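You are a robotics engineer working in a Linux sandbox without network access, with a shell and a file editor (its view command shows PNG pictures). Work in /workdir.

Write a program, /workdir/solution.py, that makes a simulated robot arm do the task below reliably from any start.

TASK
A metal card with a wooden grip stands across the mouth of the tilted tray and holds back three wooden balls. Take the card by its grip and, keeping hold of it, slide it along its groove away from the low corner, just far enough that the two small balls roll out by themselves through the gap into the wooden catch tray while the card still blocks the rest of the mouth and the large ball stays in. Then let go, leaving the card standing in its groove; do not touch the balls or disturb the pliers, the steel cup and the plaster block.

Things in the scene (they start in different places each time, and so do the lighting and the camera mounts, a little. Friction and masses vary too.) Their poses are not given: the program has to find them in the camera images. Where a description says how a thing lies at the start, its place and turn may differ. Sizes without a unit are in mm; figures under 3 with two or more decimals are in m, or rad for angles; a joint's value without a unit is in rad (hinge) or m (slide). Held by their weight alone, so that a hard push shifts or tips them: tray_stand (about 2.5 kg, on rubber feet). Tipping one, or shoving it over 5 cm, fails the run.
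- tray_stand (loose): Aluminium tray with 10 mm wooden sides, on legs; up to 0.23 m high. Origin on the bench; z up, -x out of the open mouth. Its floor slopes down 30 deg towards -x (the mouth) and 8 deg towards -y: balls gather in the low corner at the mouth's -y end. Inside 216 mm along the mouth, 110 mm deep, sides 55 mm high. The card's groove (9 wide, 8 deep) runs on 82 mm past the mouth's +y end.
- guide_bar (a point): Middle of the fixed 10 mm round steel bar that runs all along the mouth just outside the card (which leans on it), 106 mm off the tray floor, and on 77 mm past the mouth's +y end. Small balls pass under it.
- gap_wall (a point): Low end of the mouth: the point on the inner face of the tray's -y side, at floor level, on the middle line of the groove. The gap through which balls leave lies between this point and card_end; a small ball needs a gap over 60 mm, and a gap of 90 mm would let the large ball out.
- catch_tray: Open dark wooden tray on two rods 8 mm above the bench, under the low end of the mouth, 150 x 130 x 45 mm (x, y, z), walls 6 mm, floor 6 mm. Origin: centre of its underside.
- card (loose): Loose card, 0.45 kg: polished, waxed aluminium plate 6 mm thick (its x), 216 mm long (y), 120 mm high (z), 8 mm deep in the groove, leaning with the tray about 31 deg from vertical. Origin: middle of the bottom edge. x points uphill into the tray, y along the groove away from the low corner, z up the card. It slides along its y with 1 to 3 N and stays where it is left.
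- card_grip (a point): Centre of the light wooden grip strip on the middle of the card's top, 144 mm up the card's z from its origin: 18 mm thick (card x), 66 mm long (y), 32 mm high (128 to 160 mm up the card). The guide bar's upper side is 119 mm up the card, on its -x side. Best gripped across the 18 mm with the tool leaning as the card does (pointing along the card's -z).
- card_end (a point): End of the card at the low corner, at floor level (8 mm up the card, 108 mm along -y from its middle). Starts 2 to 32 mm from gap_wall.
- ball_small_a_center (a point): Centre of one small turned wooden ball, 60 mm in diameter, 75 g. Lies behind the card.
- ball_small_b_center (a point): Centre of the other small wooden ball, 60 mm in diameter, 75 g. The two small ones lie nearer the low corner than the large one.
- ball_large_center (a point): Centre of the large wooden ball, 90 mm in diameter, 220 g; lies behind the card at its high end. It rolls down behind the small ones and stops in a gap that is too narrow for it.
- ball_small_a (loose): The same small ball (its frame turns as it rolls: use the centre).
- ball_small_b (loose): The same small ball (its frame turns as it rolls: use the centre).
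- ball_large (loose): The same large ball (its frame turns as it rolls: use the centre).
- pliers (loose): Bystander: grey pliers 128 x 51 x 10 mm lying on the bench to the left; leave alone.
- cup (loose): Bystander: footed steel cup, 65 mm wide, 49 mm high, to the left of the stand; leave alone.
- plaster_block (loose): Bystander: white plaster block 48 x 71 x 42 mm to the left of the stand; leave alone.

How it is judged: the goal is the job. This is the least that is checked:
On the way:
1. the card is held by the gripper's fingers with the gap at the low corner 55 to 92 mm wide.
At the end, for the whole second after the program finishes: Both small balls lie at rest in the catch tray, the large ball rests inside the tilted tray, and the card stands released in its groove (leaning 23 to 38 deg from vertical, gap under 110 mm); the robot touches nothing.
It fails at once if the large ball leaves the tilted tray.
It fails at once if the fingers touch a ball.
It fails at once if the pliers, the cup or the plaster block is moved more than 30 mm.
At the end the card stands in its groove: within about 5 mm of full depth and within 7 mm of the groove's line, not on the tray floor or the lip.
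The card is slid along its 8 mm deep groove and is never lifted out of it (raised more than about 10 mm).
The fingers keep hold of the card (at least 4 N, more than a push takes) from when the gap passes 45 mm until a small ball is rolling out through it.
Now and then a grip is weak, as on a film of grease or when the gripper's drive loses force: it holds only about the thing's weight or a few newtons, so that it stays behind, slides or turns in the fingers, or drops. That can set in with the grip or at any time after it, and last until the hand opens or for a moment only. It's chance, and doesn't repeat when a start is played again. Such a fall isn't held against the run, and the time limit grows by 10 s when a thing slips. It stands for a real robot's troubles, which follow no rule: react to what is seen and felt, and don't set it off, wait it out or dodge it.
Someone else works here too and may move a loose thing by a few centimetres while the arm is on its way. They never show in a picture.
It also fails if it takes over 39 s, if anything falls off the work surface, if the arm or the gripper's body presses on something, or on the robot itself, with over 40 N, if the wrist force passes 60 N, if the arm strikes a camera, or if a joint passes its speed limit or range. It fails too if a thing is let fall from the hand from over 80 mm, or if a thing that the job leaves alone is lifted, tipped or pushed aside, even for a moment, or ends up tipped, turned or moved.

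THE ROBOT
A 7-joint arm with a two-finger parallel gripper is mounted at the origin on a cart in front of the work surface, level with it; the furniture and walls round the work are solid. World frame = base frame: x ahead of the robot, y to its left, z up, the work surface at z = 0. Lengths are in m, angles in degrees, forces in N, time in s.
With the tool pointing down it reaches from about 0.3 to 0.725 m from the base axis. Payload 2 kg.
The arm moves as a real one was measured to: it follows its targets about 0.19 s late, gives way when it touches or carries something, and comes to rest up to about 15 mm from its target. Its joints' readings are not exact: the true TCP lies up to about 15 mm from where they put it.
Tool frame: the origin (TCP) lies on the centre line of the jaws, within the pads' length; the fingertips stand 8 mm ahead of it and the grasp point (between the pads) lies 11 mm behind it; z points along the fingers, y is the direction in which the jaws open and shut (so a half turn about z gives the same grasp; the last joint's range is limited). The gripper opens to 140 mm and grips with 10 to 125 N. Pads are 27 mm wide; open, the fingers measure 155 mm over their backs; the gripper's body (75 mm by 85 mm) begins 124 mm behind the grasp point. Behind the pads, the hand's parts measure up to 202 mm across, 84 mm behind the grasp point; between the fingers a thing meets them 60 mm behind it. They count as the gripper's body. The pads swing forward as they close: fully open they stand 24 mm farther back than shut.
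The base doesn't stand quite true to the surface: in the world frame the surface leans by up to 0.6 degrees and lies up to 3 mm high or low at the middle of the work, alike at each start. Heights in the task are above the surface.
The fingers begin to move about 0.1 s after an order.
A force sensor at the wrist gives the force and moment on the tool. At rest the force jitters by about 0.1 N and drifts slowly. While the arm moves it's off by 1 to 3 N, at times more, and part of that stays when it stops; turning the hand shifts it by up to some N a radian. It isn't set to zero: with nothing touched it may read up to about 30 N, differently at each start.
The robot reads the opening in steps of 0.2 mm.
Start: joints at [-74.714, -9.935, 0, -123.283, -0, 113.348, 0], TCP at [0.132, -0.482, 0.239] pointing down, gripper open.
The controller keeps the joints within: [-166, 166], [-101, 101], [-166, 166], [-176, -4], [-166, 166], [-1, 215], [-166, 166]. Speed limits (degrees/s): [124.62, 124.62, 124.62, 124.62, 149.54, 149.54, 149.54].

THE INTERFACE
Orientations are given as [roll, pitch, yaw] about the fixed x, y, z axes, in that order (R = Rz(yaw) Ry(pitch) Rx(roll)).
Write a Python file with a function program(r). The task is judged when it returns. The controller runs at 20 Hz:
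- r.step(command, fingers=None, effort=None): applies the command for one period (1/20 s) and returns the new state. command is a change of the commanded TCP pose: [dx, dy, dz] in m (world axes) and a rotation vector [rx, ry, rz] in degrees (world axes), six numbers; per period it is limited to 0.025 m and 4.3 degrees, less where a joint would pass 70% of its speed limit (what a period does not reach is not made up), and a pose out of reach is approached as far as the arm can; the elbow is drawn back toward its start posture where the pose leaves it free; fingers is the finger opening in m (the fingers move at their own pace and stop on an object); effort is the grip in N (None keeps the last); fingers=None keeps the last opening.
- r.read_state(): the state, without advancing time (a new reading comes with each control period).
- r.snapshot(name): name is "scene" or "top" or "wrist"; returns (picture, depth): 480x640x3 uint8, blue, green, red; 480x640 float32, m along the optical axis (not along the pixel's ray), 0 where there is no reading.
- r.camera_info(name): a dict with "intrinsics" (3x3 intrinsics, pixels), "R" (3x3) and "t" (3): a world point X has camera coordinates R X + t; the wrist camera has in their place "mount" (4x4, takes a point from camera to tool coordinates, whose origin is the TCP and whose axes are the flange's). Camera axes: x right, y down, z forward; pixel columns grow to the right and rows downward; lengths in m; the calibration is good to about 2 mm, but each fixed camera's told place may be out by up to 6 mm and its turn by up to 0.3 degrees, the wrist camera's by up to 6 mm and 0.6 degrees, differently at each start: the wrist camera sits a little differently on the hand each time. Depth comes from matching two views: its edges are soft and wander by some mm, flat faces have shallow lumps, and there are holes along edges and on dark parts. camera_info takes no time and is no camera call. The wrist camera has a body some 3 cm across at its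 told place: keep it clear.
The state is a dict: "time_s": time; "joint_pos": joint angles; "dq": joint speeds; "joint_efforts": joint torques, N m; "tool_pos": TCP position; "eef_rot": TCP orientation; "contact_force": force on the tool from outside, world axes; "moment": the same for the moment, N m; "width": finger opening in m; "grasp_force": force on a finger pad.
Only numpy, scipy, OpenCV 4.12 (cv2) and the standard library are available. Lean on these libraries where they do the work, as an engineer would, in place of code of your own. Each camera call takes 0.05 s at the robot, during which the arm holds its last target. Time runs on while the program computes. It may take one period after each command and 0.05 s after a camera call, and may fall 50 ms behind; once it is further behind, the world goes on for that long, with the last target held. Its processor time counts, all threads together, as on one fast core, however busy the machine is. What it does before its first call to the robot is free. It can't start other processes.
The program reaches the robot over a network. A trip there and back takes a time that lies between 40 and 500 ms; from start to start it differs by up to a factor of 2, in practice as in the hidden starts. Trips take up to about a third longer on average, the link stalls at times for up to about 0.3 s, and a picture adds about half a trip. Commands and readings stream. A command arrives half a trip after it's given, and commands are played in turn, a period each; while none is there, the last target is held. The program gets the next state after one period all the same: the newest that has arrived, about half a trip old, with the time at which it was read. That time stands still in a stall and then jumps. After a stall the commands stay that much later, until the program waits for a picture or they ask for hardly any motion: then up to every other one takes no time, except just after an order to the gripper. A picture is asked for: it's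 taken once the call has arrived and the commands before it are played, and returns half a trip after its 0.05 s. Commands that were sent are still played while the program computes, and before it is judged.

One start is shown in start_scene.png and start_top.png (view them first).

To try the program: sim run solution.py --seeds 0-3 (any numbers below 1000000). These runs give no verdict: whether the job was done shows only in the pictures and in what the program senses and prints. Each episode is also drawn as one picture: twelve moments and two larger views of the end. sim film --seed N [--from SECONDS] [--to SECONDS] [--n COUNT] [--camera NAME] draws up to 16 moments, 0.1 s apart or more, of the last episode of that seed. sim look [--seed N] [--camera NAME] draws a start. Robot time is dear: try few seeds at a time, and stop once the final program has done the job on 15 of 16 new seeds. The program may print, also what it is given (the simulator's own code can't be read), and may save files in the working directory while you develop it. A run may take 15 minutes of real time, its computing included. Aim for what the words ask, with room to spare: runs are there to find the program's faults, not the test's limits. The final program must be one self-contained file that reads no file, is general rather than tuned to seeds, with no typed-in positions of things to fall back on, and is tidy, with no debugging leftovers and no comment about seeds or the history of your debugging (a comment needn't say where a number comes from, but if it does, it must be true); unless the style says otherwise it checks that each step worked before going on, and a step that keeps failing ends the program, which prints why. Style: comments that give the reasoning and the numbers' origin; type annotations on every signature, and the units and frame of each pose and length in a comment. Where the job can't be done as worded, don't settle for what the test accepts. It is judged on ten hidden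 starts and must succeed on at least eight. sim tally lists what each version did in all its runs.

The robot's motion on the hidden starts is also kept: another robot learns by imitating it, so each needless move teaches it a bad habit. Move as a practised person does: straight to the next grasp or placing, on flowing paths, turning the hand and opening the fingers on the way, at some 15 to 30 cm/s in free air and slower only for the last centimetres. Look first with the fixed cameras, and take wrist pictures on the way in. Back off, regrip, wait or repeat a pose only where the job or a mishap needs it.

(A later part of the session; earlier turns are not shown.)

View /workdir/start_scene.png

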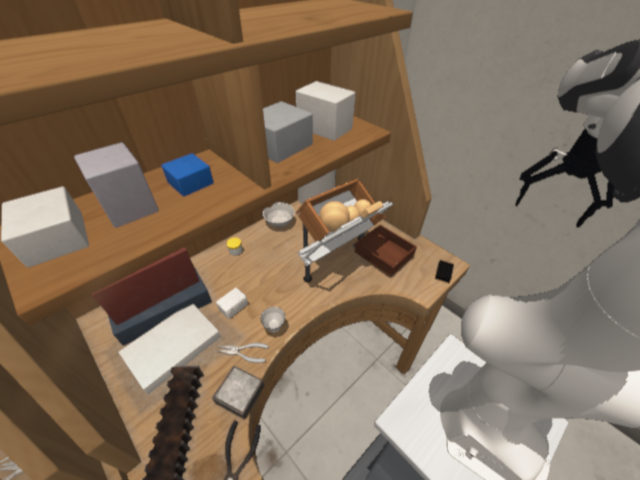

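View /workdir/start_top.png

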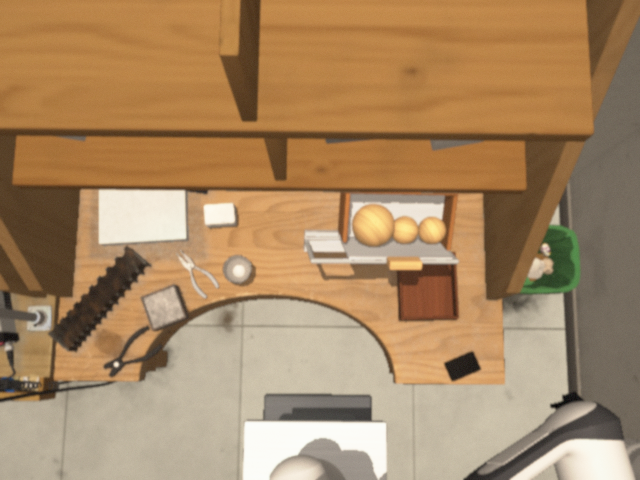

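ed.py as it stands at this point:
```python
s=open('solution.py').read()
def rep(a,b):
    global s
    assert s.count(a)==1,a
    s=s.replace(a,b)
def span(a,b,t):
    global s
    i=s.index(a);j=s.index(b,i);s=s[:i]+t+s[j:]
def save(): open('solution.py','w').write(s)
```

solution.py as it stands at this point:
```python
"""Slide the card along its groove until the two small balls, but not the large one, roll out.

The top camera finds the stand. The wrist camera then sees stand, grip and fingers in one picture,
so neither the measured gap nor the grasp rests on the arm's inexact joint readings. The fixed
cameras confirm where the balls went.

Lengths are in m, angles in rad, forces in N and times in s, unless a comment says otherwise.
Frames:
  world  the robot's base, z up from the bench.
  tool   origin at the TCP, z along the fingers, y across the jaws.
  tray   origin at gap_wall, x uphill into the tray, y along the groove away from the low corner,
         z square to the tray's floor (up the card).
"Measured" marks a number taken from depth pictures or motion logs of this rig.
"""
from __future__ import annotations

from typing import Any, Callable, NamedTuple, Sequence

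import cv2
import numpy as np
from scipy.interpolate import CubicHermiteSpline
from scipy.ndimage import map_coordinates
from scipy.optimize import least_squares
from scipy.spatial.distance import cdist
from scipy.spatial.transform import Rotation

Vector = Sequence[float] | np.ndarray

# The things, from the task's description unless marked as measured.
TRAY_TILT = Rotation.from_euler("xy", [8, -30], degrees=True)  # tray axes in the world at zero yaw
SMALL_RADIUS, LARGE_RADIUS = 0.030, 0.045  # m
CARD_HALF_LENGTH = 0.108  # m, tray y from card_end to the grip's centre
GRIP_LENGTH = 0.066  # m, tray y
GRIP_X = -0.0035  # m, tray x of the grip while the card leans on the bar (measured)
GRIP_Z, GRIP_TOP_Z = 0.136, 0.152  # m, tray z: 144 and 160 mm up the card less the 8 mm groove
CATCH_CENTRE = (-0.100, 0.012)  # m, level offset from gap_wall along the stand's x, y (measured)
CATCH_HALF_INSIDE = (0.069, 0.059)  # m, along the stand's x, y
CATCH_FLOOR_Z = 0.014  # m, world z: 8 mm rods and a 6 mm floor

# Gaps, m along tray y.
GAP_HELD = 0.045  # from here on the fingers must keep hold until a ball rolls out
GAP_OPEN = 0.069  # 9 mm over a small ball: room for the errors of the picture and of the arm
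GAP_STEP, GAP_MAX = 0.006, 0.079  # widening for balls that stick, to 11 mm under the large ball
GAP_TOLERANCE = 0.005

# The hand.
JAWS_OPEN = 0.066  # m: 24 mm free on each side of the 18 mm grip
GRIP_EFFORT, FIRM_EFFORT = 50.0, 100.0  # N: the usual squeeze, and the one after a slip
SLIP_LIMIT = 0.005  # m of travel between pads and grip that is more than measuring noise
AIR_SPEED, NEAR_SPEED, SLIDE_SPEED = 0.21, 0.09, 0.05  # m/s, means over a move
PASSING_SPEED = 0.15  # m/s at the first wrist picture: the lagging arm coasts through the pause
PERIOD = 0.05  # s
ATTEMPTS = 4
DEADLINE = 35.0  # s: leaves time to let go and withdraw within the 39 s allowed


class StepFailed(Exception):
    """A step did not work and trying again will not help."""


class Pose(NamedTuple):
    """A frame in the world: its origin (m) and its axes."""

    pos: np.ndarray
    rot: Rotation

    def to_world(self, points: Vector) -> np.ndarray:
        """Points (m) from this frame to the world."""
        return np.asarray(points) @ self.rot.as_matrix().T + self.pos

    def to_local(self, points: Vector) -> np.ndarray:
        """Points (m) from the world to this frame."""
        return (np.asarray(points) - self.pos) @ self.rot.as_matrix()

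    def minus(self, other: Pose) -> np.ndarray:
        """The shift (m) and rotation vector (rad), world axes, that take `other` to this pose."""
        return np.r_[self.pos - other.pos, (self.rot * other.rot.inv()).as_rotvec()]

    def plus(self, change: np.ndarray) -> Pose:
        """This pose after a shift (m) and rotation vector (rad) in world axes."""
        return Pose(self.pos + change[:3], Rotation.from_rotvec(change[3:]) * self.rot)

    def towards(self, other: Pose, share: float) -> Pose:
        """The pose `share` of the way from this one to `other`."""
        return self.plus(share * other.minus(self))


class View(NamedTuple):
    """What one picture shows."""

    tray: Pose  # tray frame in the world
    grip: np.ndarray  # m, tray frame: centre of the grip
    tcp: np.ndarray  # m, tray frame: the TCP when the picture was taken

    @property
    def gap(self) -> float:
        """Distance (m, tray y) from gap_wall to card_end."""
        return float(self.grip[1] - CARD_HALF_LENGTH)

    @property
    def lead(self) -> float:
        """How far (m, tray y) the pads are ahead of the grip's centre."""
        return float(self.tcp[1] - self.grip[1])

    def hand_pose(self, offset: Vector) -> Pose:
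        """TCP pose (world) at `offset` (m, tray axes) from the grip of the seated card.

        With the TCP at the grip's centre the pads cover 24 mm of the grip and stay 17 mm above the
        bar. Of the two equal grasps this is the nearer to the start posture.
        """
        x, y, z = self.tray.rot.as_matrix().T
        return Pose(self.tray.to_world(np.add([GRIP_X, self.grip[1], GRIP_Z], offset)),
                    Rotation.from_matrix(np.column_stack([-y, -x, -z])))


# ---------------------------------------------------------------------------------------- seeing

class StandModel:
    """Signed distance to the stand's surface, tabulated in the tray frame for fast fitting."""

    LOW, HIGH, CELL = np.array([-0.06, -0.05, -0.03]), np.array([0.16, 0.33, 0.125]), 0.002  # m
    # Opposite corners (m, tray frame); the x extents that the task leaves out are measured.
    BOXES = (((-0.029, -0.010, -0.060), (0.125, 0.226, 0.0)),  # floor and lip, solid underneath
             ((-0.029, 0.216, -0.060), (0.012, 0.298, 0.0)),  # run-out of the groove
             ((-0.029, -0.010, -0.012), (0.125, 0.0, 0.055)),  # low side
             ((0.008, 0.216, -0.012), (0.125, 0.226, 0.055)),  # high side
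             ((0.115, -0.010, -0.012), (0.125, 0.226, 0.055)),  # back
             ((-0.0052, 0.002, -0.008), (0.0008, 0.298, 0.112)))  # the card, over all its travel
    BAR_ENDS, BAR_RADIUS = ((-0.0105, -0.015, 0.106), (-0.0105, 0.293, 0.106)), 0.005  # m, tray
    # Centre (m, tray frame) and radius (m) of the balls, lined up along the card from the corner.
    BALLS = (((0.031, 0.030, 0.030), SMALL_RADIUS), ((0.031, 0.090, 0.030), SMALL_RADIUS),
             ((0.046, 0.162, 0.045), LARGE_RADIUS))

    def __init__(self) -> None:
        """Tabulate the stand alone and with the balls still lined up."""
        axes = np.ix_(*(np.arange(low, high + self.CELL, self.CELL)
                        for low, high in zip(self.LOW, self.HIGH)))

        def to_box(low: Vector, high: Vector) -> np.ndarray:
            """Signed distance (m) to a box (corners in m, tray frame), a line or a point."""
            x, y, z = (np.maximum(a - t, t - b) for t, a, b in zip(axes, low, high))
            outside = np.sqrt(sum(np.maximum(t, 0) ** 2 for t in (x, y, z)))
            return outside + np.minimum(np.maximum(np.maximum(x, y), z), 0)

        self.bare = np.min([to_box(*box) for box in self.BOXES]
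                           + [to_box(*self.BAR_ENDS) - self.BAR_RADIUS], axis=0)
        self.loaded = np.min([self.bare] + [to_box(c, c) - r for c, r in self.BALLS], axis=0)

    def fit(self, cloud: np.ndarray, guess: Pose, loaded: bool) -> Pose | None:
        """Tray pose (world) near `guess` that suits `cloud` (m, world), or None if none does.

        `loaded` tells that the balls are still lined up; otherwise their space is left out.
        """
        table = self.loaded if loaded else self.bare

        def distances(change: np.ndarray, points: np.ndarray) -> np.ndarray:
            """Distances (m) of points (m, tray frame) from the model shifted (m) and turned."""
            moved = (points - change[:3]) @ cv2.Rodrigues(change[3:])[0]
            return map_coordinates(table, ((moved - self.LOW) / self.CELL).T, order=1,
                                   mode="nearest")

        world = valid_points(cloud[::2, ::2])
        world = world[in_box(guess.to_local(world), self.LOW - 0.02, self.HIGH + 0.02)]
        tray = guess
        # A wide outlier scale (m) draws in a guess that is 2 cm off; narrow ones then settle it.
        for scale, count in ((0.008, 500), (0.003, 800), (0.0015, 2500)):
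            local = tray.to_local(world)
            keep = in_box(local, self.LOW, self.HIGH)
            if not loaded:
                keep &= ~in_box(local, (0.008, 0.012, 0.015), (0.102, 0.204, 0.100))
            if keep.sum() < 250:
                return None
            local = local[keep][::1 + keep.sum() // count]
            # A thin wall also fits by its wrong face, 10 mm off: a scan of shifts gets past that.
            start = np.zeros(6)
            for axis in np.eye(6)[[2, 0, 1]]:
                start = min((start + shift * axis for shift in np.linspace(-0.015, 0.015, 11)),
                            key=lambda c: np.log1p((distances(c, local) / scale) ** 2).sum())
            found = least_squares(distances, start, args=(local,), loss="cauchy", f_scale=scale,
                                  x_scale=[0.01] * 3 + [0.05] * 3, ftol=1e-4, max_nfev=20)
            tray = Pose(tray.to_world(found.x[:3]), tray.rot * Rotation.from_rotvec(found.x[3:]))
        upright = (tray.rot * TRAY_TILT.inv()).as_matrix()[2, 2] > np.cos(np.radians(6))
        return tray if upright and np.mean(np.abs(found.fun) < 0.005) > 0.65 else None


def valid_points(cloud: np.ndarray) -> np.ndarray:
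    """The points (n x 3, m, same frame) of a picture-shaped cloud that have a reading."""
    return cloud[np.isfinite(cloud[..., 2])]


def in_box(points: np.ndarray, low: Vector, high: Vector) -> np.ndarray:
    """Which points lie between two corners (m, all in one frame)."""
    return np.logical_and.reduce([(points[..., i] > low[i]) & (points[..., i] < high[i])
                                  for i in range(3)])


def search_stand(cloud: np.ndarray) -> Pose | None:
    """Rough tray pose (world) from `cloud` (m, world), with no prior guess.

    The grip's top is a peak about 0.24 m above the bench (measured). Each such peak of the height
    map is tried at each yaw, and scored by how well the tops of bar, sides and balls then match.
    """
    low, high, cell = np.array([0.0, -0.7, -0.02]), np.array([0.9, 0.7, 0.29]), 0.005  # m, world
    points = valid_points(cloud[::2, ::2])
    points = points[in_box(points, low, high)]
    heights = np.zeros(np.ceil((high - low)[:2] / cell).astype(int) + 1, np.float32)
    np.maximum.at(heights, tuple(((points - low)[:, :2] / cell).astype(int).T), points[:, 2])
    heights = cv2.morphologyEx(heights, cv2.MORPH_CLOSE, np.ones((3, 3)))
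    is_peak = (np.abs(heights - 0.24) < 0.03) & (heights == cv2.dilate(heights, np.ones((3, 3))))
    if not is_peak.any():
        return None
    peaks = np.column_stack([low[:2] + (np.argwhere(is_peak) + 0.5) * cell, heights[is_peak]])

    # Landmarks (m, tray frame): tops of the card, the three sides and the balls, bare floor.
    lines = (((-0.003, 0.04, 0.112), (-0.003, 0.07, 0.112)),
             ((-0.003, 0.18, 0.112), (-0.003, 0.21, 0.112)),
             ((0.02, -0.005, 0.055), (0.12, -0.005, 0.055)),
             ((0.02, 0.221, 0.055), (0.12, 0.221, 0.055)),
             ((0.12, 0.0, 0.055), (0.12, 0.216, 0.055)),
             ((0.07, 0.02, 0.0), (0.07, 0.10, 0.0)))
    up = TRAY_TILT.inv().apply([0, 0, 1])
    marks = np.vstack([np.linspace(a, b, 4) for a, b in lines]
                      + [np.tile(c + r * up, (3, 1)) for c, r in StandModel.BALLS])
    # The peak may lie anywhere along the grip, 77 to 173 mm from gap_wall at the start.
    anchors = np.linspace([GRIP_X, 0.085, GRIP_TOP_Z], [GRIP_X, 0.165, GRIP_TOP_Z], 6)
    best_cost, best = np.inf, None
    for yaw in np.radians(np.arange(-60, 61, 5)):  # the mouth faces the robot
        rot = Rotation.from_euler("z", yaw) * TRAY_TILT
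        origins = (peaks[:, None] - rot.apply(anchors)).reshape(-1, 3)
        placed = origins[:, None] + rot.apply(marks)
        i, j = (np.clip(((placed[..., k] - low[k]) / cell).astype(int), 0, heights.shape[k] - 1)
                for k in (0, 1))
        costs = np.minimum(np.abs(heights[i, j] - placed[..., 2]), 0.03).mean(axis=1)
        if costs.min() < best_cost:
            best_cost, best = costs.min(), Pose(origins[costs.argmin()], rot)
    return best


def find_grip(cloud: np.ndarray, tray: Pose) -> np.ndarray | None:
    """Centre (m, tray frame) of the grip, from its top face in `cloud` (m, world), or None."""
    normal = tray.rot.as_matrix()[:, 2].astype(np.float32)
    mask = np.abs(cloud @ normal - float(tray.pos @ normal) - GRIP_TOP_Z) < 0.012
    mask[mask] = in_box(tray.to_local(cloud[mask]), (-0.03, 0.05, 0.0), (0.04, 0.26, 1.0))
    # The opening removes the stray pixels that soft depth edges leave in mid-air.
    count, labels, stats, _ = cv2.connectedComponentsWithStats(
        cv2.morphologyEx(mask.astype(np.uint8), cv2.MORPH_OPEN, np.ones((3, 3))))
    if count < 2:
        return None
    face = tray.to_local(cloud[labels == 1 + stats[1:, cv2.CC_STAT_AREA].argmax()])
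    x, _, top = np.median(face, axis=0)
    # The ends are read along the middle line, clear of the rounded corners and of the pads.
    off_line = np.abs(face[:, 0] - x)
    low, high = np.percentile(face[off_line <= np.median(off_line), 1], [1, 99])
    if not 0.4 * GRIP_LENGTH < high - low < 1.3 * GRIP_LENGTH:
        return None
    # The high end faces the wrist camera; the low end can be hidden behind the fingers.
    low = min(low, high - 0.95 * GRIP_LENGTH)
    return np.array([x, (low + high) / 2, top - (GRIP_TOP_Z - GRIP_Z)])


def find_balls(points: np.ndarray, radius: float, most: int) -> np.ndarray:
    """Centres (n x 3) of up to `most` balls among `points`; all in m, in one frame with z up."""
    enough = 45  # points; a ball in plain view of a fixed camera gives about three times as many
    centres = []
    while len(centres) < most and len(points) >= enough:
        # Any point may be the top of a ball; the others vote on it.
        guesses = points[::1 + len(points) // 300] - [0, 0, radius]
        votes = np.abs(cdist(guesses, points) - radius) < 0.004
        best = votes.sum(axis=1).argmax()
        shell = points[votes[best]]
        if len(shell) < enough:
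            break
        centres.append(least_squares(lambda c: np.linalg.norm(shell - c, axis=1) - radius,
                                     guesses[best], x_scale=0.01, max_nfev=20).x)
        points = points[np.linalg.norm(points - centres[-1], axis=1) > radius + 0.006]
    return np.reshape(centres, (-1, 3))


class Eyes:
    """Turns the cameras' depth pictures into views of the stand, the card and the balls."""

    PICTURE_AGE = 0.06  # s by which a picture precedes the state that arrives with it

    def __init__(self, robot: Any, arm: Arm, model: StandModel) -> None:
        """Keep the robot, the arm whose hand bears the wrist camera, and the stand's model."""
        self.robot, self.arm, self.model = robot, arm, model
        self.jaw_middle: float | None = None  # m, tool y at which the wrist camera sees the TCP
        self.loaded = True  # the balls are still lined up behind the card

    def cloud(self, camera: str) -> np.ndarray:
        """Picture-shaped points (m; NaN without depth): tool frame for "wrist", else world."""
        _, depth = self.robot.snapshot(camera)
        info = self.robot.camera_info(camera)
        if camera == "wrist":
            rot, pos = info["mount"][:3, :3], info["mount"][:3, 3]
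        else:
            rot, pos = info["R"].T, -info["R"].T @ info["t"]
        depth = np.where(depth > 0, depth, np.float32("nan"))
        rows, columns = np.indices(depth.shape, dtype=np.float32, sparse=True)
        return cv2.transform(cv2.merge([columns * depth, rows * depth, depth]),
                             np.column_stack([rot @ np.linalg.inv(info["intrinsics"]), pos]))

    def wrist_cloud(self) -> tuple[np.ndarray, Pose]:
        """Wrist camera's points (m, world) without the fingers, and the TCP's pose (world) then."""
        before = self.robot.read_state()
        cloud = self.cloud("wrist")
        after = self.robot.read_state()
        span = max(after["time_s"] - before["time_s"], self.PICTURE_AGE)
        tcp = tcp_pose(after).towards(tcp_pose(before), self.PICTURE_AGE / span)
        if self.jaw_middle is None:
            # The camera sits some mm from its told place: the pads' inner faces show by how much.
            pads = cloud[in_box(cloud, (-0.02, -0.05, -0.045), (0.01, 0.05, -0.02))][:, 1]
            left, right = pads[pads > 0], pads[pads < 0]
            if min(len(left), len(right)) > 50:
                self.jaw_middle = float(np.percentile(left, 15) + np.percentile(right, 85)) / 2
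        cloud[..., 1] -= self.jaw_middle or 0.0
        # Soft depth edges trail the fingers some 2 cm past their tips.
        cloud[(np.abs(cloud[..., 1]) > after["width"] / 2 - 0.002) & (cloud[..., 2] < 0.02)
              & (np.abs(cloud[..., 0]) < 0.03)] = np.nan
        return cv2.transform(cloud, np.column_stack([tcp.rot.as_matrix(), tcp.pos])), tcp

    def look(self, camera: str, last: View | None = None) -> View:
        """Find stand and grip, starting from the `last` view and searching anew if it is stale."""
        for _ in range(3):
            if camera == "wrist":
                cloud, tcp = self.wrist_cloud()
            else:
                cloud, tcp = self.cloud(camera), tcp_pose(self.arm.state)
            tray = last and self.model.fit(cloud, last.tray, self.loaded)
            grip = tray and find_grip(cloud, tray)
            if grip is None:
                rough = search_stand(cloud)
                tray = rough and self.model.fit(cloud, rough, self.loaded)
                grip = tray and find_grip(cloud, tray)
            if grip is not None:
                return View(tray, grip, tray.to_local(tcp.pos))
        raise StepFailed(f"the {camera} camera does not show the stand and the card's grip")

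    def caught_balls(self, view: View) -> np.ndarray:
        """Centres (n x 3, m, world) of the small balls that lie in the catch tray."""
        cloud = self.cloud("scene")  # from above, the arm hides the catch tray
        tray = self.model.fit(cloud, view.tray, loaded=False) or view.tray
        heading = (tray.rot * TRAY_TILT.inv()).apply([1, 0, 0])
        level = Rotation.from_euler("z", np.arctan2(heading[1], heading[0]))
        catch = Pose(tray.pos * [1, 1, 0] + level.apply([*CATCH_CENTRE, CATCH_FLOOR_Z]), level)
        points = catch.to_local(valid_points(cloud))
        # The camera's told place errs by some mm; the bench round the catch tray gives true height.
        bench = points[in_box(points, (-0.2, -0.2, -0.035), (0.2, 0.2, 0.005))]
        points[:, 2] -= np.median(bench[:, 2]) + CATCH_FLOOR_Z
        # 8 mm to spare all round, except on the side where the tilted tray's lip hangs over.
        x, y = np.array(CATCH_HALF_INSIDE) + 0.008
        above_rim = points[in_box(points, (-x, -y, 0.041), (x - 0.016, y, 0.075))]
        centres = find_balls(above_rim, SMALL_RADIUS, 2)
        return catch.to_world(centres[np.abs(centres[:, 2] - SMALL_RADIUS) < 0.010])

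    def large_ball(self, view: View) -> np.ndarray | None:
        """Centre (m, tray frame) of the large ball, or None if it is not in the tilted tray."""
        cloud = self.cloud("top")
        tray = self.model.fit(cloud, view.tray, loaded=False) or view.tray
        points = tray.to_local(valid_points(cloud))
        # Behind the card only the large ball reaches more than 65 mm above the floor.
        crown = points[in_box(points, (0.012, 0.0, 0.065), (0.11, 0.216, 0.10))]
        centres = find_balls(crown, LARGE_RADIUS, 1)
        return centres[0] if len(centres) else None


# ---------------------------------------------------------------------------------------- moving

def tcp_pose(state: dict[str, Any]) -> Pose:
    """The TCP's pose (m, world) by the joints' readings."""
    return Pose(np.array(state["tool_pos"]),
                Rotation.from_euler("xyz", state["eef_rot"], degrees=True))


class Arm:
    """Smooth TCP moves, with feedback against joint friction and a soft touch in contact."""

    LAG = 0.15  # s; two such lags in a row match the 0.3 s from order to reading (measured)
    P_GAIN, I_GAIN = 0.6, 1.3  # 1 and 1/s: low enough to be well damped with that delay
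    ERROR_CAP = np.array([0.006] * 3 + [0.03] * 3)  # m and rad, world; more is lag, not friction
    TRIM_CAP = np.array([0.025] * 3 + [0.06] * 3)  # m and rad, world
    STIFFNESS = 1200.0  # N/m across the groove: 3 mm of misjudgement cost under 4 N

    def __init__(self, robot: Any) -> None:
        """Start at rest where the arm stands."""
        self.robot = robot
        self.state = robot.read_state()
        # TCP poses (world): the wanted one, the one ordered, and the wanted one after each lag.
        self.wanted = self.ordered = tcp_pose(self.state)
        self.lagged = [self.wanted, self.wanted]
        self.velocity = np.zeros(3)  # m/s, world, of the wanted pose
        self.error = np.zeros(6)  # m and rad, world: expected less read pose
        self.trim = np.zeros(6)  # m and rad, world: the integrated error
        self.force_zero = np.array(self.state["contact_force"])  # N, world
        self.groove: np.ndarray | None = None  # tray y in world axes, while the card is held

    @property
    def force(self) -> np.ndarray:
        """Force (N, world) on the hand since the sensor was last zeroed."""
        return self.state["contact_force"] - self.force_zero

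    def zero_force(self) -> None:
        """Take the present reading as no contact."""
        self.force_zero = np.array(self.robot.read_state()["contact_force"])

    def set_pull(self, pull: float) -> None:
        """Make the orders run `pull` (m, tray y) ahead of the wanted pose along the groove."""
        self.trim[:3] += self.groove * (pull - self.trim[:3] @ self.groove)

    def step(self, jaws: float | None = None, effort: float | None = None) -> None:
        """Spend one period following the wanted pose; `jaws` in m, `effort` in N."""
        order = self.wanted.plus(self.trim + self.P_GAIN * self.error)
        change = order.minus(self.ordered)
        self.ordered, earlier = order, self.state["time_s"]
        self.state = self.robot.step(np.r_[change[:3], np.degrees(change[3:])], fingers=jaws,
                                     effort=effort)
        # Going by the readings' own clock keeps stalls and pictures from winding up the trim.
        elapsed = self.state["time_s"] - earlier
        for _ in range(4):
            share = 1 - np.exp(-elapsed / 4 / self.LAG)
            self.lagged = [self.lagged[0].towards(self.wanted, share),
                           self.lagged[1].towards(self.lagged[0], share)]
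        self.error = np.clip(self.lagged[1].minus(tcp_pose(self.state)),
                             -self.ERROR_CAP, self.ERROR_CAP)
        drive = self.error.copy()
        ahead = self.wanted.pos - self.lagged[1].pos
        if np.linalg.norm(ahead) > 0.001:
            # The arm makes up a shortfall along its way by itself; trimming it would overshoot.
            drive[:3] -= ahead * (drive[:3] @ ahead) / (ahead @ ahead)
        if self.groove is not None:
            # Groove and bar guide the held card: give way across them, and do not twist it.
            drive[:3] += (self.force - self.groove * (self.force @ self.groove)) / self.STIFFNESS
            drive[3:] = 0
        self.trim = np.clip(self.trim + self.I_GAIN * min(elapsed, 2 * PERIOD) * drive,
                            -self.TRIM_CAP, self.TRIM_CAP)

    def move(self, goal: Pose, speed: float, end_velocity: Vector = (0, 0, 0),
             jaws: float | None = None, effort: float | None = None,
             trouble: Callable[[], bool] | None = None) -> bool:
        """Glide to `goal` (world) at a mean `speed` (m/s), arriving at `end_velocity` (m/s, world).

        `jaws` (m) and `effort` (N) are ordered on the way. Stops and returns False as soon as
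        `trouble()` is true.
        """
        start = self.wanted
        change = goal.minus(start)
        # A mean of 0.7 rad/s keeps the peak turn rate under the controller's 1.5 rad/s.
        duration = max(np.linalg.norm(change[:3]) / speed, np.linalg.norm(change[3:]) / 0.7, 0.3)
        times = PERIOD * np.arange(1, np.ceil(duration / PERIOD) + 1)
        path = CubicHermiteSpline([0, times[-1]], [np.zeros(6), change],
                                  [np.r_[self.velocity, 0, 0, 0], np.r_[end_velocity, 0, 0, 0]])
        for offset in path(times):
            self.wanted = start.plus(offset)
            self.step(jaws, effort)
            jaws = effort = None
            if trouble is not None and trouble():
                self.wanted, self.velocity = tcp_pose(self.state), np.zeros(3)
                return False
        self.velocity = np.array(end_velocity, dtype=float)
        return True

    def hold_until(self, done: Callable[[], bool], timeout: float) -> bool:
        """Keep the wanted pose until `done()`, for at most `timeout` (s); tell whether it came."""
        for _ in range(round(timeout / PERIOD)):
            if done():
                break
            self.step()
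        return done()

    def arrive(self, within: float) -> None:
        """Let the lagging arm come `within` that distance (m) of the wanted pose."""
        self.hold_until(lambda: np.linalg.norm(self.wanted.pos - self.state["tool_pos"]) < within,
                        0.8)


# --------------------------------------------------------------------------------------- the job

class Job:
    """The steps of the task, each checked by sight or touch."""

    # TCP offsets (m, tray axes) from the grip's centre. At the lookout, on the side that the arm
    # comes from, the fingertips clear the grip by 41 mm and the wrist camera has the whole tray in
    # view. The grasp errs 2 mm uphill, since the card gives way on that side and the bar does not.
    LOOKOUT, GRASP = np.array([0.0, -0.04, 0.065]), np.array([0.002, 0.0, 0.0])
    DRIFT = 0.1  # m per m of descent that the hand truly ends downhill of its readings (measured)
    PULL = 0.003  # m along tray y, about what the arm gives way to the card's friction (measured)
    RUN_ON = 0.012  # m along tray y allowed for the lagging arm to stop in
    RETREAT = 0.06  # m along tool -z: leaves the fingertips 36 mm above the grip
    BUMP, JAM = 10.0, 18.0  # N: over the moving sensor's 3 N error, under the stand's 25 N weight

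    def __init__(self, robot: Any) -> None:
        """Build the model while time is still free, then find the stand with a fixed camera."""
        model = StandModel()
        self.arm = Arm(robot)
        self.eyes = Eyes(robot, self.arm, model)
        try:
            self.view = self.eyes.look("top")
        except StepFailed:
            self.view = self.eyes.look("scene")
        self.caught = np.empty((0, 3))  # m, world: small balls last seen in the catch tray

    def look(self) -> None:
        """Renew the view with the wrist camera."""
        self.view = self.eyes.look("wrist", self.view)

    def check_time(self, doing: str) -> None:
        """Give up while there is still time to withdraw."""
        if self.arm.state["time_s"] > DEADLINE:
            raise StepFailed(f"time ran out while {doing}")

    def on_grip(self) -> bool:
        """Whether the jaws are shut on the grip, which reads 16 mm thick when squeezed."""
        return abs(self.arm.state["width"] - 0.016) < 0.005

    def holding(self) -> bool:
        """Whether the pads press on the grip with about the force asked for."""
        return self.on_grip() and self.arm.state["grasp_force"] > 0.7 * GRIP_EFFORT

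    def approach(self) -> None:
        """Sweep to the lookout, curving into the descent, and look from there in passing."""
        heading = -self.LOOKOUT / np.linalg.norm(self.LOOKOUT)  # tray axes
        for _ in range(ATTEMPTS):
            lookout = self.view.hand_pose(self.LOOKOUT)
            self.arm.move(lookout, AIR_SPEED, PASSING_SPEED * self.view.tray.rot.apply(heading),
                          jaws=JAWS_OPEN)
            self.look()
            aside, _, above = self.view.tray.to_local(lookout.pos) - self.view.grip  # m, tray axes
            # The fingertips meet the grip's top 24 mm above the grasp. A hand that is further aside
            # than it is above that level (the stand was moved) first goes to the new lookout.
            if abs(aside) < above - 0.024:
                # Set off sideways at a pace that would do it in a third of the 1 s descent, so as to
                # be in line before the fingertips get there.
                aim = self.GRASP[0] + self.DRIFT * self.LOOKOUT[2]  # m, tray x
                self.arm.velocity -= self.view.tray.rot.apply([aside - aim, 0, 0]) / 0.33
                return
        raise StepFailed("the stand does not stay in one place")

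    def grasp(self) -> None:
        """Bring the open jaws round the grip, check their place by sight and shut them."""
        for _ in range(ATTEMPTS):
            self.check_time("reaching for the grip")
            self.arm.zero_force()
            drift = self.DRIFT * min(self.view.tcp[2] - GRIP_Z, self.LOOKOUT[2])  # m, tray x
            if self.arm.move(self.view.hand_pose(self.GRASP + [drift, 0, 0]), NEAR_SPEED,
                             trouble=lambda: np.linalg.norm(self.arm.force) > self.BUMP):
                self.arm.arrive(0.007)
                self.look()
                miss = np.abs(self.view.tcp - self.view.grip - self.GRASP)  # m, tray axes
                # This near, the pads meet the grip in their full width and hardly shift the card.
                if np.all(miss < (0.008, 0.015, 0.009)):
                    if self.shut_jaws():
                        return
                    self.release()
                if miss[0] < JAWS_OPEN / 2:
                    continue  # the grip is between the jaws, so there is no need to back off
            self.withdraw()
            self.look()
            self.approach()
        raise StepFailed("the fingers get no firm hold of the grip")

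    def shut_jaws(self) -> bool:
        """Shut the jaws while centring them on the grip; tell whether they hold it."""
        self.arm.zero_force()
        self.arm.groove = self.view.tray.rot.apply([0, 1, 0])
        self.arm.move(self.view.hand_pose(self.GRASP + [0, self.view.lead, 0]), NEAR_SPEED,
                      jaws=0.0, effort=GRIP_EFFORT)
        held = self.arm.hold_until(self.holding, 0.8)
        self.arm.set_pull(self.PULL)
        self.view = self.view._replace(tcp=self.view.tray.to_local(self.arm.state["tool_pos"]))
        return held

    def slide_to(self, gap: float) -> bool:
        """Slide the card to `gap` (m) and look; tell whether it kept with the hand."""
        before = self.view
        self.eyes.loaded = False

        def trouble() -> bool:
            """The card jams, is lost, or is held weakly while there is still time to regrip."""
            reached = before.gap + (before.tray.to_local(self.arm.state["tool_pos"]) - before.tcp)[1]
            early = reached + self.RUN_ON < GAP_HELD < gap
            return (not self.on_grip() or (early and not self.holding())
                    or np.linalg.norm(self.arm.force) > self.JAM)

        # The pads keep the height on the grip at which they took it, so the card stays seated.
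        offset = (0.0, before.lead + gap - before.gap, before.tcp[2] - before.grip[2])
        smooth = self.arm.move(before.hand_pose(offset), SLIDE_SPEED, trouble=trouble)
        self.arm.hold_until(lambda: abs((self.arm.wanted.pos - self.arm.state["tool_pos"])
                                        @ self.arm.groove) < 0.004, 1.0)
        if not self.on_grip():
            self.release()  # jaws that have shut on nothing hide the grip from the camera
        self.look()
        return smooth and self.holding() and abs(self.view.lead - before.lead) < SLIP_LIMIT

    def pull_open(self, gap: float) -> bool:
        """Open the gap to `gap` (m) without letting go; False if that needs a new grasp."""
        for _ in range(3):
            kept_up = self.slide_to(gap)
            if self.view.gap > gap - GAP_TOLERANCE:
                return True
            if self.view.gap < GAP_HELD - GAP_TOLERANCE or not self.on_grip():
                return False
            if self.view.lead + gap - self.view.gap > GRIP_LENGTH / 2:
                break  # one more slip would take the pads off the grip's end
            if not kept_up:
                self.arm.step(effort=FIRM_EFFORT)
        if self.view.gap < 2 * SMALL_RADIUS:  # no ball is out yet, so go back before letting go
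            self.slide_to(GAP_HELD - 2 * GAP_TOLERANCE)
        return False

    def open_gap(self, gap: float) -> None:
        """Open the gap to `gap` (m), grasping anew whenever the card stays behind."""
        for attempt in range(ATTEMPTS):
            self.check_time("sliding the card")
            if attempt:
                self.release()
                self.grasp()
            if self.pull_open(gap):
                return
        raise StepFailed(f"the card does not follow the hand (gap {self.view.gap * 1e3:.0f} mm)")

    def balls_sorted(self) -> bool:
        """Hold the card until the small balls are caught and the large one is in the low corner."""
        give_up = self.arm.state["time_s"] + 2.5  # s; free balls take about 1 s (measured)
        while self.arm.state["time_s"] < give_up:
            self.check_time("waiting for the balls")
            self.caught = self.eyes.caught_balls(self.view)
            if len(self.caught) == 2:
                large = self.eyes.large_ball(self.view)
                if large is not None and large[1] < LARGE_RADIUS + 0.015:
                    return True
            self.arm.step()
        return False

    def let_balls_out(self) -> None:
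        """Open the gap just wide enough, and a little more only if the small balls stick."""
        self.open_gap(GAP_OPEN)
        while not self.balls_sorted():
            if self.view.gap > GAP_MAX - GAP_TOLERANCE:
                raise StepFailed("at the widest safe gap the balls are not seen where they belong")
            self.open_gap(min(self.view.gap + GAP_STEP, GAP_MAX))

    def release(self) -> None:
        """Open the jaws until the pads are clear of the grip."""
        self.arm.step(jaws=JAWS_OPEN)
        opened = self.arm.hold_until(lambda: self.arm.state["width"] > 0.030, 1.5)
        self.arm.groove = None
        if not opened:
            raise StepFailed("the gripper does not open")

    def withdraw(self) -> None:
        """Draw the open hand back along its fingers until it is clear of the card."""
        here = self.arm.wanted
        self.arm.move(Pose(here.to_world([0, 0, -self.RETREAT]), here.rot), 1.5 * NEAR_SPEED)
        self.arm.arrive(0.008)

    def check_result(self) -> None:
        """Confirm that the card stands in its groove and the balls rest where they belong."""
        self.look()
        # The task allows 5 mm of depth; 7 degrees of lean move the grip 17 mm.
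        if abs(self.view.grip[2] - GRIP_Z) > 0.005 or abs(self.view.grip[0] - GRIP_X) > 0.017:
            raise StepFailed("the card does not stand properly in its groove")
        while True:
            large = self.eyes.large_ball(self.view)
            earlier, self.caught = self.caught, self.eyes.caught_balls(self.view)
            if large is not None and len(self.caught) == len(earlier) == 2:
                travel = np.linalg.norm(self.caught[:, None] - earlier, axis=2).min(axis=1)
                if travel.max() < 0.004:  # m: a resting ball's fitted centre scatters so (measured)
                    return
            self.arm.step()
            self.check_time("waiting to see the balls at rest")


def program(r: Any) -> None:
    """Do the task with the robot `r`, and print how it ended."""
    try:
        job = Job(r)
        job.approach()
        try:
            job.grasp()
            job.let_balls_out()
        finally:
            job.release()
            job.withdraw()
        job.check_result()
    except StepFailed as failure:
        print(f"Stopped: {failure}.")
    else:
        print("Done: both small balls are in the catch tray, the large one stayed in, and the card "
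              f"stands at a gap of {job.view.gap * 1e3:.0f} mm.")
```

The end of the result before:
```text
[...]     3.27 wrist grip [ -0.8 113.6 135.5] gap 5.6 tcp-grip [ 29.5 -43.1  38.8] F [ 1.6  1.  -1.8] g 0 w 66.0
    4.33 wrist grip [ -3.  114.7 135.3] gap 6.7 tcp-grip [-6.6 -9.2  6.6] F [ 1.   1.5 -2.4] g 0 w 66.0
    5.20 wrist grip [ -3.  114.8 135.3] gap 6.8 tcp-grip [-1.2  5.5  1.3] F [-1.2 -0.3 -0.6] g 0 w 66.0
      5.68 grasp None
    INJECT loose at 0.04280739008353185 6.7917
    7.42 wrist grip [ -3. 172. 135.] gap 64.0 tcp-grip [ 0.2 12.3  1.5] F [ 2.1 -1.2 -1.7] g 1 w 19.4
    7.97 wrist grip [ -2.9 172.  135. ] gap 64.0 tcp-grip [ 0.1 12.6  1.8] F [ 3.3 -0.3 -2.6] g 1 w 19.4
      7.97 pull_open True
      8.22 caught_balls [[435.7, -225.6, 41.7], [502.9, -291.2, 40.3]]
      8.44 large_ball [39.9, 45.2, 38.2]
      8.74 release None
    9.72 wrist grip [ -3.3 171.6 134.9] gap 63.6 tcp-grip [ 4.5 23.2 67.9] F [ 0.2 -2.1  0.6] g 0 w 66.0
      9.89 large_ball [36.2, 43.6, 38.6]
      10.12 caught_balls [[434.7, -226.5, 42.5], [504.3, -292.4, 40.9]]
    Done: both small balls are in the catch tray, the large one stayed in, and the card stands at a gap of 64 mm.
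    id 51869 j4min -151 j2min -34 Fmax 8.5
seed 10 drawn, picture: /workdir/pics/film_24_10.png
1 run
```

```bash
cd /workdir; python3 - <<'E'
from ed import *
span("        heading = -self.LOOKOUT","    def grasp(self)",'''        lookout = self.view.hand_pose(self.LOOKOUT)
        heading = self.view.tray.rot.apply(-self.LOOKOUT / np.linalg.norm(self.LOOKOUT))  # world
        self.arm.move(lookout, AIR_SPEED, PASSING_SPEED * heading, jaws=JAWS_OPEN)
        self.look()
        aside, _, above = self.view.tray.to_local(lookout.pos) - self.view.grip  # m, tray axes
        # The fingertips reach the grip's top 24 mm above the grasp. A hand that is further aside
        # than it is above that level (the stand was moved) cannot get in line on the way down.
        if abs(aside) > above - 0.024:
            self.line_up()
        else:
            # Set off sideways at a pace that would do it in a third of the 1 s descent, so as to be
            # in line before the fingertips get there.
            aim = self.GRASP[0] + self.DRIFT * self.LOOKOUT[2]  # m, tray x
            self.arm.velocity += self.view.tray.rot.apply([aim - aside, 0, 0]) / 0.33

    def line_up(self) -> None:
        """After a surprise, stop straight above the grip and look again."""
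        self.arm.velocity = np.zeros(3)
        self.arm.move(self.view.hand_pose(self.LOOKOUT * [0, 0, 1]), CLEAR_SPEED)
        self.arm.arrive(0.008)
        self.look()

''')
rep("            self.look()\n            self.approach()","            self.look()\n            self.line_up()")
rep("1.5 * NEAR_SPEED","CLEAR_SPEED")
rep("AIR_SPEED, NEAR_SPEED, SLIDE_SPEED = 0.21, 0.09, 0.05","AIR_SPEED, CLEAR_SPEED, NEAR_SPEED, SLIDE_SPEED = 0.21, 0.135, 0.09, 0.05")
rep('''        try:
            job.grasp()
            job.let''','''        try:
            job.grasp()
            job.let''')
rep('''            reached = before.gap + (before.tray.to_local(self.arm.state["tool_pos"]) - before.tcp)[1]
            early = reached + self.RUN_ON''','''            travel = before.tray.to_local(self.arm.state["tool_pos"]) - before.tcp  # m, tray axes
            early = before.gap + travel[1] + self.RUN_ON''')
rep("PICTURE_AGE = 0.06  # s by which a picture precedes the state that arrives with it","PICTURE_AGE = 0.06  # s by which a picture precedes the next state: its 0.05 s and a little more")
rep("large[1] < LARGE_RADIUS + 0.015:","large[1] < LARGE_RADIUS + 0.015:  # m, tray y")
rep("        # The pads keep the height on the grip at which they took it, so the card stays seated.\n","        # In m, tray axes. The pads keep their height on the grip, so that the card stays seated.\n")
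rep('''        self.arm.hold_until(lambda: abs((''','''        # Wait for the lagging arm to come within 4 mm along the groove.
        self.arm.hold_until(lambda: abs((''')
rep("        upright = (tray","        # A true fit stands upright and has some 80 % or more of its points within 5 mm (measured).\n        upright = (tray")
rep("            pads = cloud[in_box","            # The box (m, tool frame) holds the middle of both pads.\n            pads = cloud[in_box")
rep("    mask = np.abs(cloud @ normal","    # Keep what lies at the top face's height and over the groove (m, tray frame).\n    mask = np.abs(cloud @ normal")
rep("        # Soft depth edges trail the fingers some 2 cm past their tips.","        # Blank the fingers (m, tool frame); soft depth edges trail on past their tips.")
rep("        points = catch.to_local(valid_points(cloud))\n","        points = catch.to_local(valid_points(cloud))  # m, from the middle of the catch tray's floor\n")
rep("# s; free balls take about 1 s (measured)","# s; free balls take under 1 s (measured)")
save()
E
awk 'length>100' solution.py; sed -n '/^# -* the job/,$p' solution.py
(cat solution.py hook.py inj.py; echo "SHIFT=[0.055,-0.02,0,0,0,-0.1];AT=0.029") > dev.py; sim run dev.py --seeds 10 | sed -E 's/wrist \[[^]]*\] \[[^]]*\]/wrist/'
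```

```text
# --------------------------------------------------------------------------------------- the job

class Job:
    """The steps of the task, each checked by sight or touch."""

    # TCP offsets (m, tray axes) from the grip's centre. At the lookout, on the side that the arm
    # comes from, the fingertips clear the grip by 41 mm and the wrist camera has the whole tray in
    # view. The grasp errs 2 mm uphill, since the card gives way on that side and the bar does not.
    LOOKOUT, GRASP = np.array([0.0, -0.04, 0.065]), np.array([0.002, 0.0, 0.0])
    DRIFT = 0.1  # m per m of descent that the hand truly ends downhill of its readings (measured)
    PULL = 0.003  # m along tray y, about what the arm gives way to the card's friction (measured)
    RUN_ON = 0.012  # m along tray y allowed for the lagging arm to stop in
    RETREAT = 0.06  # m along tool -z: leaves the fingertips 36 mm above the grip
    BUMP, JAM = 10.0, 18.0  # N: over the moving sensor's 3 N error, under the stand's 25 N weight

    def __init__(self, robot: Any) -> None:
        """Build the model while time is still free, then find the stand with a fixed camera."""
        model = StandModel()
        self.arm = Arm(robot)
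        self.eyes = Eyes(robot, self.arm, model)
        try:
            self.view = self.eyes.look("top")
        except StepFailed:
            self.view = self.eyes.look("scene")
        self.caught = np.empty((0, 3))  # m, world: small balls last seen in the catch tray

    def look(self) -> None:
        """Renew the view with the wrist camera."""
        self.view = self.eyes.look("wrist", self.view)

    def check_time(self, doing: str) -> None:
        """Give up while there is still time to withdraw."""
        if self.arm.state["time_s"] > DEADLINE:
            raise StepFailed(f"time ran out while {doing}")

    def on_grip(self) -> bool:
        """Whether the jaws are shut on the grip, which reads 16 mm thick when squeezed."""
        return abs(self.arm.state["width"] - 0.016) < 0.005

    def holding(self) -> bool:
        """Whether the pads press on the grip with about the force asked for."""
        return self.on_grip() and self.arm.state["grasp_force"] > 0.7 * GRIP_EFFORT

    def approach(self) -> None:
        """Sweep to the lookout, curving into the descent, and look from there in passing."""
        lookout = self.view.hand_pose(self.LOOKOUT)
        heading = self.view.tray.rot.apply(-self.LOOKOUT / np.linalg.norm(self.LOOKOUT))  # world
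        self.arm.move(lookout, AIR_SPEED, PASSING_SPEED * heading, jaws=JAWS_OPEN)
        self.look()
        aside, _, above = self.view.tray.to_local(lookout.pos) - self.view.grip  # m, tray axes
        # The fingertips reach the grip's top 24 mm above the grasp. A hand that is further aside
        # than it is above that level (the stand was moved) cannot get in line on the way down.
        if abs(aside) > above - 0.024:
            self.line_up()
        else:
            # Set off sideways at a pace that would do it in a third of the 1 s descent, so as to be
            # in line before the fingertips get there.
            aim = self.GRASP[0] + self.DRIFT * self.LOOKOUT[2]  # m, tray x
            self.arm.velocity += self.view.tray.rot.apply([aim - aside, 0, 0]) / 0.33

    def line_up(self) -> None:
        """After a surprise, stop straight above the grip and look again."""
        self.arm.velocity = np.zeros(3)
        self.arm.move(self.view.hand_pose(self.LOOKOUT * [0, 0, 1]), CLEAR_SPEED)
        self.arm.arrive(0.008)
        self.look()

    def grasp(self) -> None:
        """Bring the open jaws round the grip, check their place by sight and shut them."""
        for _ in range(ATTEMPTS):
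            self.check_time("reaching for the grip")
            self.arm.zero_force()
            drift = self.DRIFT * min(self.view.tcp[2] - GRIP_Z, self.LOOKOUT[2])  # m, tray x
            if self.arm.move(self.view.hand_pose(self.GRASP + [drift, 0, 0]), NEAR_SPEED,
                             trouble=lambda: np.linalg.norm(self.arm.force) > self.BUMP):
                self.arm.arrive(0.007)
                self.look()
                miss = np.abs(self.view.tcp - self.view.grip - self.GRASP)  # m, tray axes
                # This near, the pads meet the grip in their full width and hardly shift the card.
                if np.all(miss < (0.008, 0.015, 0.009)):
                    if self.shut_jaws():
                        return
                    self.release()
                if miss[0] < JAWS_OPEN / 2:
                    continue  # the grip is between the jaws, so there is no need to back off
            self.withdraw()
            self.look()
            self.line_up()
        raise StepFailed("the fingers get no firm hold of the grip")

    def shut_jaws(self) -> bool:
        """Shut the jaws while centring them on the grip; tell whether they hold it."""
        self.arm.zero_force()
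        self.arm.groove = self.view.tray.rot.apply([0, 1, 0])
        self.arm.move(self.view.hand_pose(self.GRASP + [0, self.view.lead, 0]), NEAR_SPEED,
                      jaws=0.0, effort=GRIP_EFFORT)
        held = self.arm.hold_until(self.holding, 0.8)
        self.arm.set_pull(self.PULL)
        self.view = self.view._replace(tcp=self.view.tray.to_local(self.arm.state["tool_pos"]))
        return held

    def slide_to(self, gap: float) -> bool:
        """Slide the card to `gap` (m) and look; tell whether it kept with the hand."""
        before = self.view
        self.eyes.loaded = False

        def trouble() -> bool:
            """The card jams, is lost, or is held weakly while there is still time to regrip."""
            travel = before.tray.to_local(self.arm.state["tool_pos"]) - before.tcp  # m, tray axes
            early = before.gap + travel[1] + self.RUN_ON < GAP_HELD < gap
            return (not self.on_grip() or (early and not self.holding())
                    or np.linalg.norm(self.arm.force) > self.JAM)

        # In m, tray axes. The pads keep their height on the grip, so that the card stays seated.
        offset = (0.0, before.lead + gap - before.gap, before.tcp[2] - before.grip[2])
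        smooth = self.arm.move(before.hand_pose(offset), SLIDE_SPEED, trouble=trouble)
        # Wait for the lagging arm to come within 4 mm along the groove.
        self.arm.hold_until(lambda: abs((self.arm.wanted.pos - self.arm.state["tool_pos"])
                                        @ self.arm.groove) < 0.004, 1.0)
        if not self.on_grip():
            self.release()  # jaws that have shut on nothing hide the grip from the camera
        self.look()
        return smooth and self.holding() and abs(self.view.lead - before.lead) < SLIP_LIMIT

    def pull_open(self, gap: float) -> bool:
        """Open the gap to `gap` (m) without letting go; False if that needs a new grasp."""
        for _ in range(3):
            kept_up = self.slide_to(gap)
            if self.view.gap > gap - GAP_TOLERANCE:
                return True
            if self.view.gap < GAP_HELD - GAP_TOLERANCE or not self.on_grip():
                return False
            if self.view.lead + gap - self.view.gap > GRIP_LENGTH / 2:
                break  # one more slip would take the pads off the grip's end
            if not kept_up:
                self.arm.step(effort=FIRM_EFFORT)
        if self.view.gap < 2 * SMALL_RADIUS:  # no ball is out yet, so go back before letting go
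            self.slide_to(GAP_HELD - 2 * GAP_TOLERANCE)
        return False

    def open_gap(self, gap: float) -> None:
        """Open the gap to `gap` (m), grasping anew whenever the card stays behind."""
        for attempt in range(ATTEMPTS):
            self.check_time("sliding the card")
            if attempt:
                self.release()
                self.grasp()
            if self.pull_open(gap):
                return
        raise StepFailed(f"the card does not follow the hand (gap {self.view.gap * 1e3:.0f} mm)")

    def balls_sorted(self) -> bool:
        """Hold the card until the small balls are caught and the large one is in the low corner."""
        give_up = self.arm.state["time_s"] + 2.5  # s; free balls take under 1 s (measured)
        while self.arm.state["time_s"] < give_up:
            self.check_time("waiting for the balls")
            self.caught = self.eyes.caught_balls(self.view)
            if len(self.caught) == 2:
                large = self.eyes.large_ball(self.view)
                if large is not None and large[1] < LARGE_RADIUS + 0.015:  # m, tray y
                    return True
            self.arm.step()
        return False

    def let_balls_out(self) -> None:
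        """Open the gap just wide enough, and a little more only if the small balls stick."""
        self.open_gap(GAP_OPEN)
        while not self.balls_sorted():
            if self.view.gap > GAP_MAX - GAP_TOLERANCE:
                raise StepFailed("at the widest safe gap the balls are not seen where they belong")
            self.open_gap(min(self.view.gap + GAP_STEP, GAP_MAX))

    def release(self) -> None:
        """Open the jaws until the pads are clear of the grip."""
        self.arm.step(jaws=JAWS_OPEN)
        opened = self.arm.hold_until(lambda: self.arm.state["width"] > 0.030, 1.5)
        self.arm.groove = None
        if not opened:
            raise StepFailed("the gripper does not open")

    def withdraw(self) -> None:
        """Draw the open hand back along its fingers until it is clear of the card."""
        here = self.arm.wanted
        self.arm.move(Pose(here.to_world([0, 0, -self.RETREAT]), here.rot), CLEAR_SPEED)
        self.arm.arrive(0.008)

    def check_result(self) -> None:
        """Confirm that the card stands in its groove and the balls rest where they belong."""
        self.look()
        # The task allows 5 mm of depth; 7 degrees of lean move the grip 17 mm.
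        if abs(self.view.grip[2] - GRIP_Z) > 0.005 or abs(self.view.grip[0] - GRIP_X) > 0.017:
            raise StepFailed("the card does not stand properly in its groove")
        while True:
            large = self.eyes.large_ball(self.view)
            earlier, self.caught = self.caught, self.eyes.caught_balls(self.view)
            if large is not None and len(self.caught) == len(earlier) == 2:
                travel = np.linalg.norm(self.caught[:, None] - earlier, axis=2).min(axis=1)
                if travel.max() < 0.004:  # m: a resting ball's fitted centre scatters so (measured)
                    return
            self.arm.step()
            self.check_time("waiting to see the balls at rest")


def program(r: Any) -> None:
    """Do the task with the robot `r`, and print how it ended."""
    try:
        job = Job(r)
        job.approach()
        try:
            job.grasp()
            job.let_balls_out()
        finally:
            job.release()
            job.withdraw()
        job.check_result()
    except StepFailed as failure:
        print(f"Stopped: {failure}.")
    else:
        print("Done: both small balls are in the catch tray, the large one stayed in, and the card "
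              f"stands at a gap of {job.view.gap * 1e3:.0f} mm.")
seed 10: ran (17.57 s, 0.42 s of it while the program computed)
  peaks (forces smoothed over 0.04 s; joint_speed as a share of its limit): {'wrist_N': 8.8, 'joint_speed': 0.29}
  printed:
    0.15 top [ 563.3 -295.9   84.7] [  9.1 -26.3 -11. ] grip [ -0.3 111.9 132.9] gap 3.9 tcp-grip [-279.1 -325.2  215.3] F [0. 0. 0.] g 0 w 139.9
    2.74 wrist grip [ -0.1 114.  135.5] gap 6.0 tcp-grip [ 43.3 -38.9  55.7] F [-0.2  0.2 -0.9] g 0 w 66.0
    3.77 wrist grip [ -3.  113.4 135.3] gap 5.4 tcp-grip [-3.8  1.3 63.4] F [-0.9  0.9  0.3] g 0 w 66.0
    5.49 wrist grip [ -2.6 114.6 135.3] gap 6.6 tcp-grip [ 5.7 -2.5  4.8] F [-0.2 -0.1 -0.4] g 0 w 66.0
      5.94 grasp None
    6.47 wrist grip [ -1.7 112.7 135. ] gap 4.7 tcp-grip [0.1 0.4 1.4] F [-1.7 -0.4  2.3] g 21 w 17.2
      6.47 pull_open False
      6.72 release None
    7.27 wrist grip [ -3.  112.6 135. ] gap 4.6 tcp-grip [ 1.5 -1.   1.3] F [-1.  -0.9 -0. ] g 0 w 66.0
      7.71 grasp None
    INJECT loose at 0.032475987190265634 8.6583
    9.33 wrist grip [ -2.9 156.3 134.9] gap 48.3 tcp-grip [ 0.1 22.9  1.3] F [ 1.6 -0.5 -0.5] g 1 w 19.4
    10.89 wrist grip [ -3.3 157.5 135.1] gap 49.5 tcp-grip [ 0.2 12.5  4. ] F [ 1.3  2.2 -1. ] g 1 w 19.4
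      10.89 pull_open False
      11.14 release None
    11.84 wrist grip [ -2.9 156.9 135.1] gap 48.9 tcp-grip [-4.1  0.9  1.2] F [-0.5 -0.6 -0.1] g 0 w 66.0
      12.29 grasp None
    13.45 wrist grip [ -2.6 175.5 135.1] gap 67.5 tcp-grip [0.1 2.  1.4] F [-0.5 -1.9  0.1] g 52 w 15.9
      13.45 pull_open True
      13.68 caught_balls [[436.0, -227.8, 41.9], [502.5, -267.8, 43.4]]
      13.92 large_ball [36.2, 46.1, 38.8]
      14.22 release None
    15.15 wrist grip [ -3.  177.1 134.9] gap 69.1 tcp-grip [ 4.8  7.6 67.5] F [0.4 0.1 0.9] g 0 w 66.0
      15.40 large_ball [37.8, 48.5, 39.3]
      15.65 caught_balls [[434.3, -225.4, 41.9], [500.2, -293.1, 40.0]]
      15.88 large_ball [37.0, 46.7, 41.1]
      16.18 caught_balls [[436.5, -226.9, 42.6], [501.9, -292.6, 40.3]]
    Done: both small balls are in the catch tray, the large one stayed in, and the card stands at a gap of 69 mm.
    id 51869 j4min -151 j2min -35 Fmax 8.7
seed 10 drawn, picture: /workdir/pics/film_25_10.png
1 run
```

```bash
cd /workdir; python3 - <<'E'
from ed import *
rep("GAP_HELD = 0.045  # from here on the fingers must keep hold until a ball rolls out","GAP_HELD = 0.043  # 2 mm short of the 45 mm from which the fingers must hold on until a ball is out")
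span("            if self.view.gap < GAP_HELD - GAP_TOLERANCE or","    def open_gap(self",'''            if self.view.gap < GAP_HELD or not self.on_grip():
                return False
            if not kept_up:
                self.arm.step(effort=FIRM_EFFORT)
            if self.view.lead + gap - self.view.gap > GRIP_LENGTH / 2:
                break  # one more slip would take the pads off the grip's end
        return False

    def undo_half_opening(self) -> None:
        """Slide back from a gap where a ball is on the brink: that stretch needs one firm hold."""
        # Within 2 mm of a ball's width the ball is too deep in the gap to be pushed back.
        if self.on_grip() and GAP_HELD <= self.view.gap < 2 * SMALL_RADIUS - 0.002:
            self.arm.set_pull(-self.PULL)
            self.slide_to(GAP_HELD - GAP_TOLERANCE)

''')
rep("            self.arm.set_pull(-self.PULL)\n","")
rep("        self.arm.set_pull(self.PULL)\n","")
rep('''        self.eyes.loaded = False

''','''        self.eyes.loaded = False
        self.arm.set_pull(np.sign(gap - before.gap) * self.PULL)

''')
rep('''            if attempt:
                self.release()
                self.grasp()
            if self.pull_open(gap):''','''            if attempt:
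                self.undo_half_opening()
                self.release()
                self.grasp()
                self.undo_half_opening()  # in case the weak hold could not even do that
            if self.on_grip() and self.pull_open(gap):''')
save()
E
awk 'length>100' solution.py
(cat solution.py hook.py inj.py; echo "SHIFT=[0,0,0,0,0,0];AT=0.029") > dev.py; sim run dev.py --seeds 10 | sed -E 's/wrist \[[^]]*\] \[[^]]*\]/wrist/' | grep -v _ball
```

```text
seed 10: ran (13.93 s, 0.11 s of it while the program computed)
  peaks (forces smoothed over 0.04 s; joint_speed as a share of its limit): {'wrist_N': 5.56, 'joint_speed': 0.22}
  printed:
    0.15 top [ 563.3 -295.9   84.7] [  9.1 -26.3 -11. ] grip [ -0.3 111.9 132.9] gap 3.9 tcp-grip [-279.1 -325.2  215.3] F [0. 0. 0.] g 0 w 139.9
    2.49 wrist grip [ -2.7 113.5 135.4] gap 5.5 tcp-grip [ -2.1 -39.7  80.1] F [ 1.  -1.  -0.2] g 0 w 66.0
    3.54 wrist grip [ -2.7 114.6 135.3] gap 6.6 tcp-grip [-3.   1.  -4.4] F [-2.5 -0.2 -0.8] g 0 w 66.0
      3.98 grasp None
    INJECT loose at 0.048007217639980074 5.0833
    6.10 wrist grip [ -2.9 168.8 135. ] gap 60.8 tcp-grip [ 0.2 12.9 -3. ] F [ 0.5 -1.3  0.3] g 1 w 19.4
    6.94 wrist grip [ -3.  169.1 134.9] gap 61.1 tcp-grip [ 0.3 21.6 -2.9] F [ 0.8 -1.5  0.5] g 0 w 19.4
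    7.72 wrist grip [ -3.1 169.2 134.9] gap 61.2 tcp-grip [ 0.3 29.6 -2.6] F [ 1.  -1.7  0.9] g 0 w 19.4
      7.76 pull_open False
      8.03 release None
    8.88 wrist grip [ -3.2 169.  135. ] gap 61.0 tcp-grip [-2.5 -1.2  4.5] F [-0.5 -0.6  1.2] g 0 w 66.0
      9.32 grasp None
    10.56 wrist grip [ -2.4 173.  135.2] gap 65.0 tcp-grip [0.3 5.5 3.7] F [-1.3 -2.6  1.9] g 52 w 15.7
      10.56 pull_open True
      11.26 release None
    12.18 wrist grip [ -3.  174.4 134.9] gap 66.4 tcp-grip [ 5.4 12.7 69.9] F [ 1.5 -0.5  0.4] g 0 w 66.0
    Done: both small balls are in the catch tray, the large one stayed in, and the card stands at a gap of 66 mm.
    id 51869 j4min -151 j2min -33 Fmax 6.0
seed 10 drawn, picture: /workdir/pics/film_26_10.png
1 run
```

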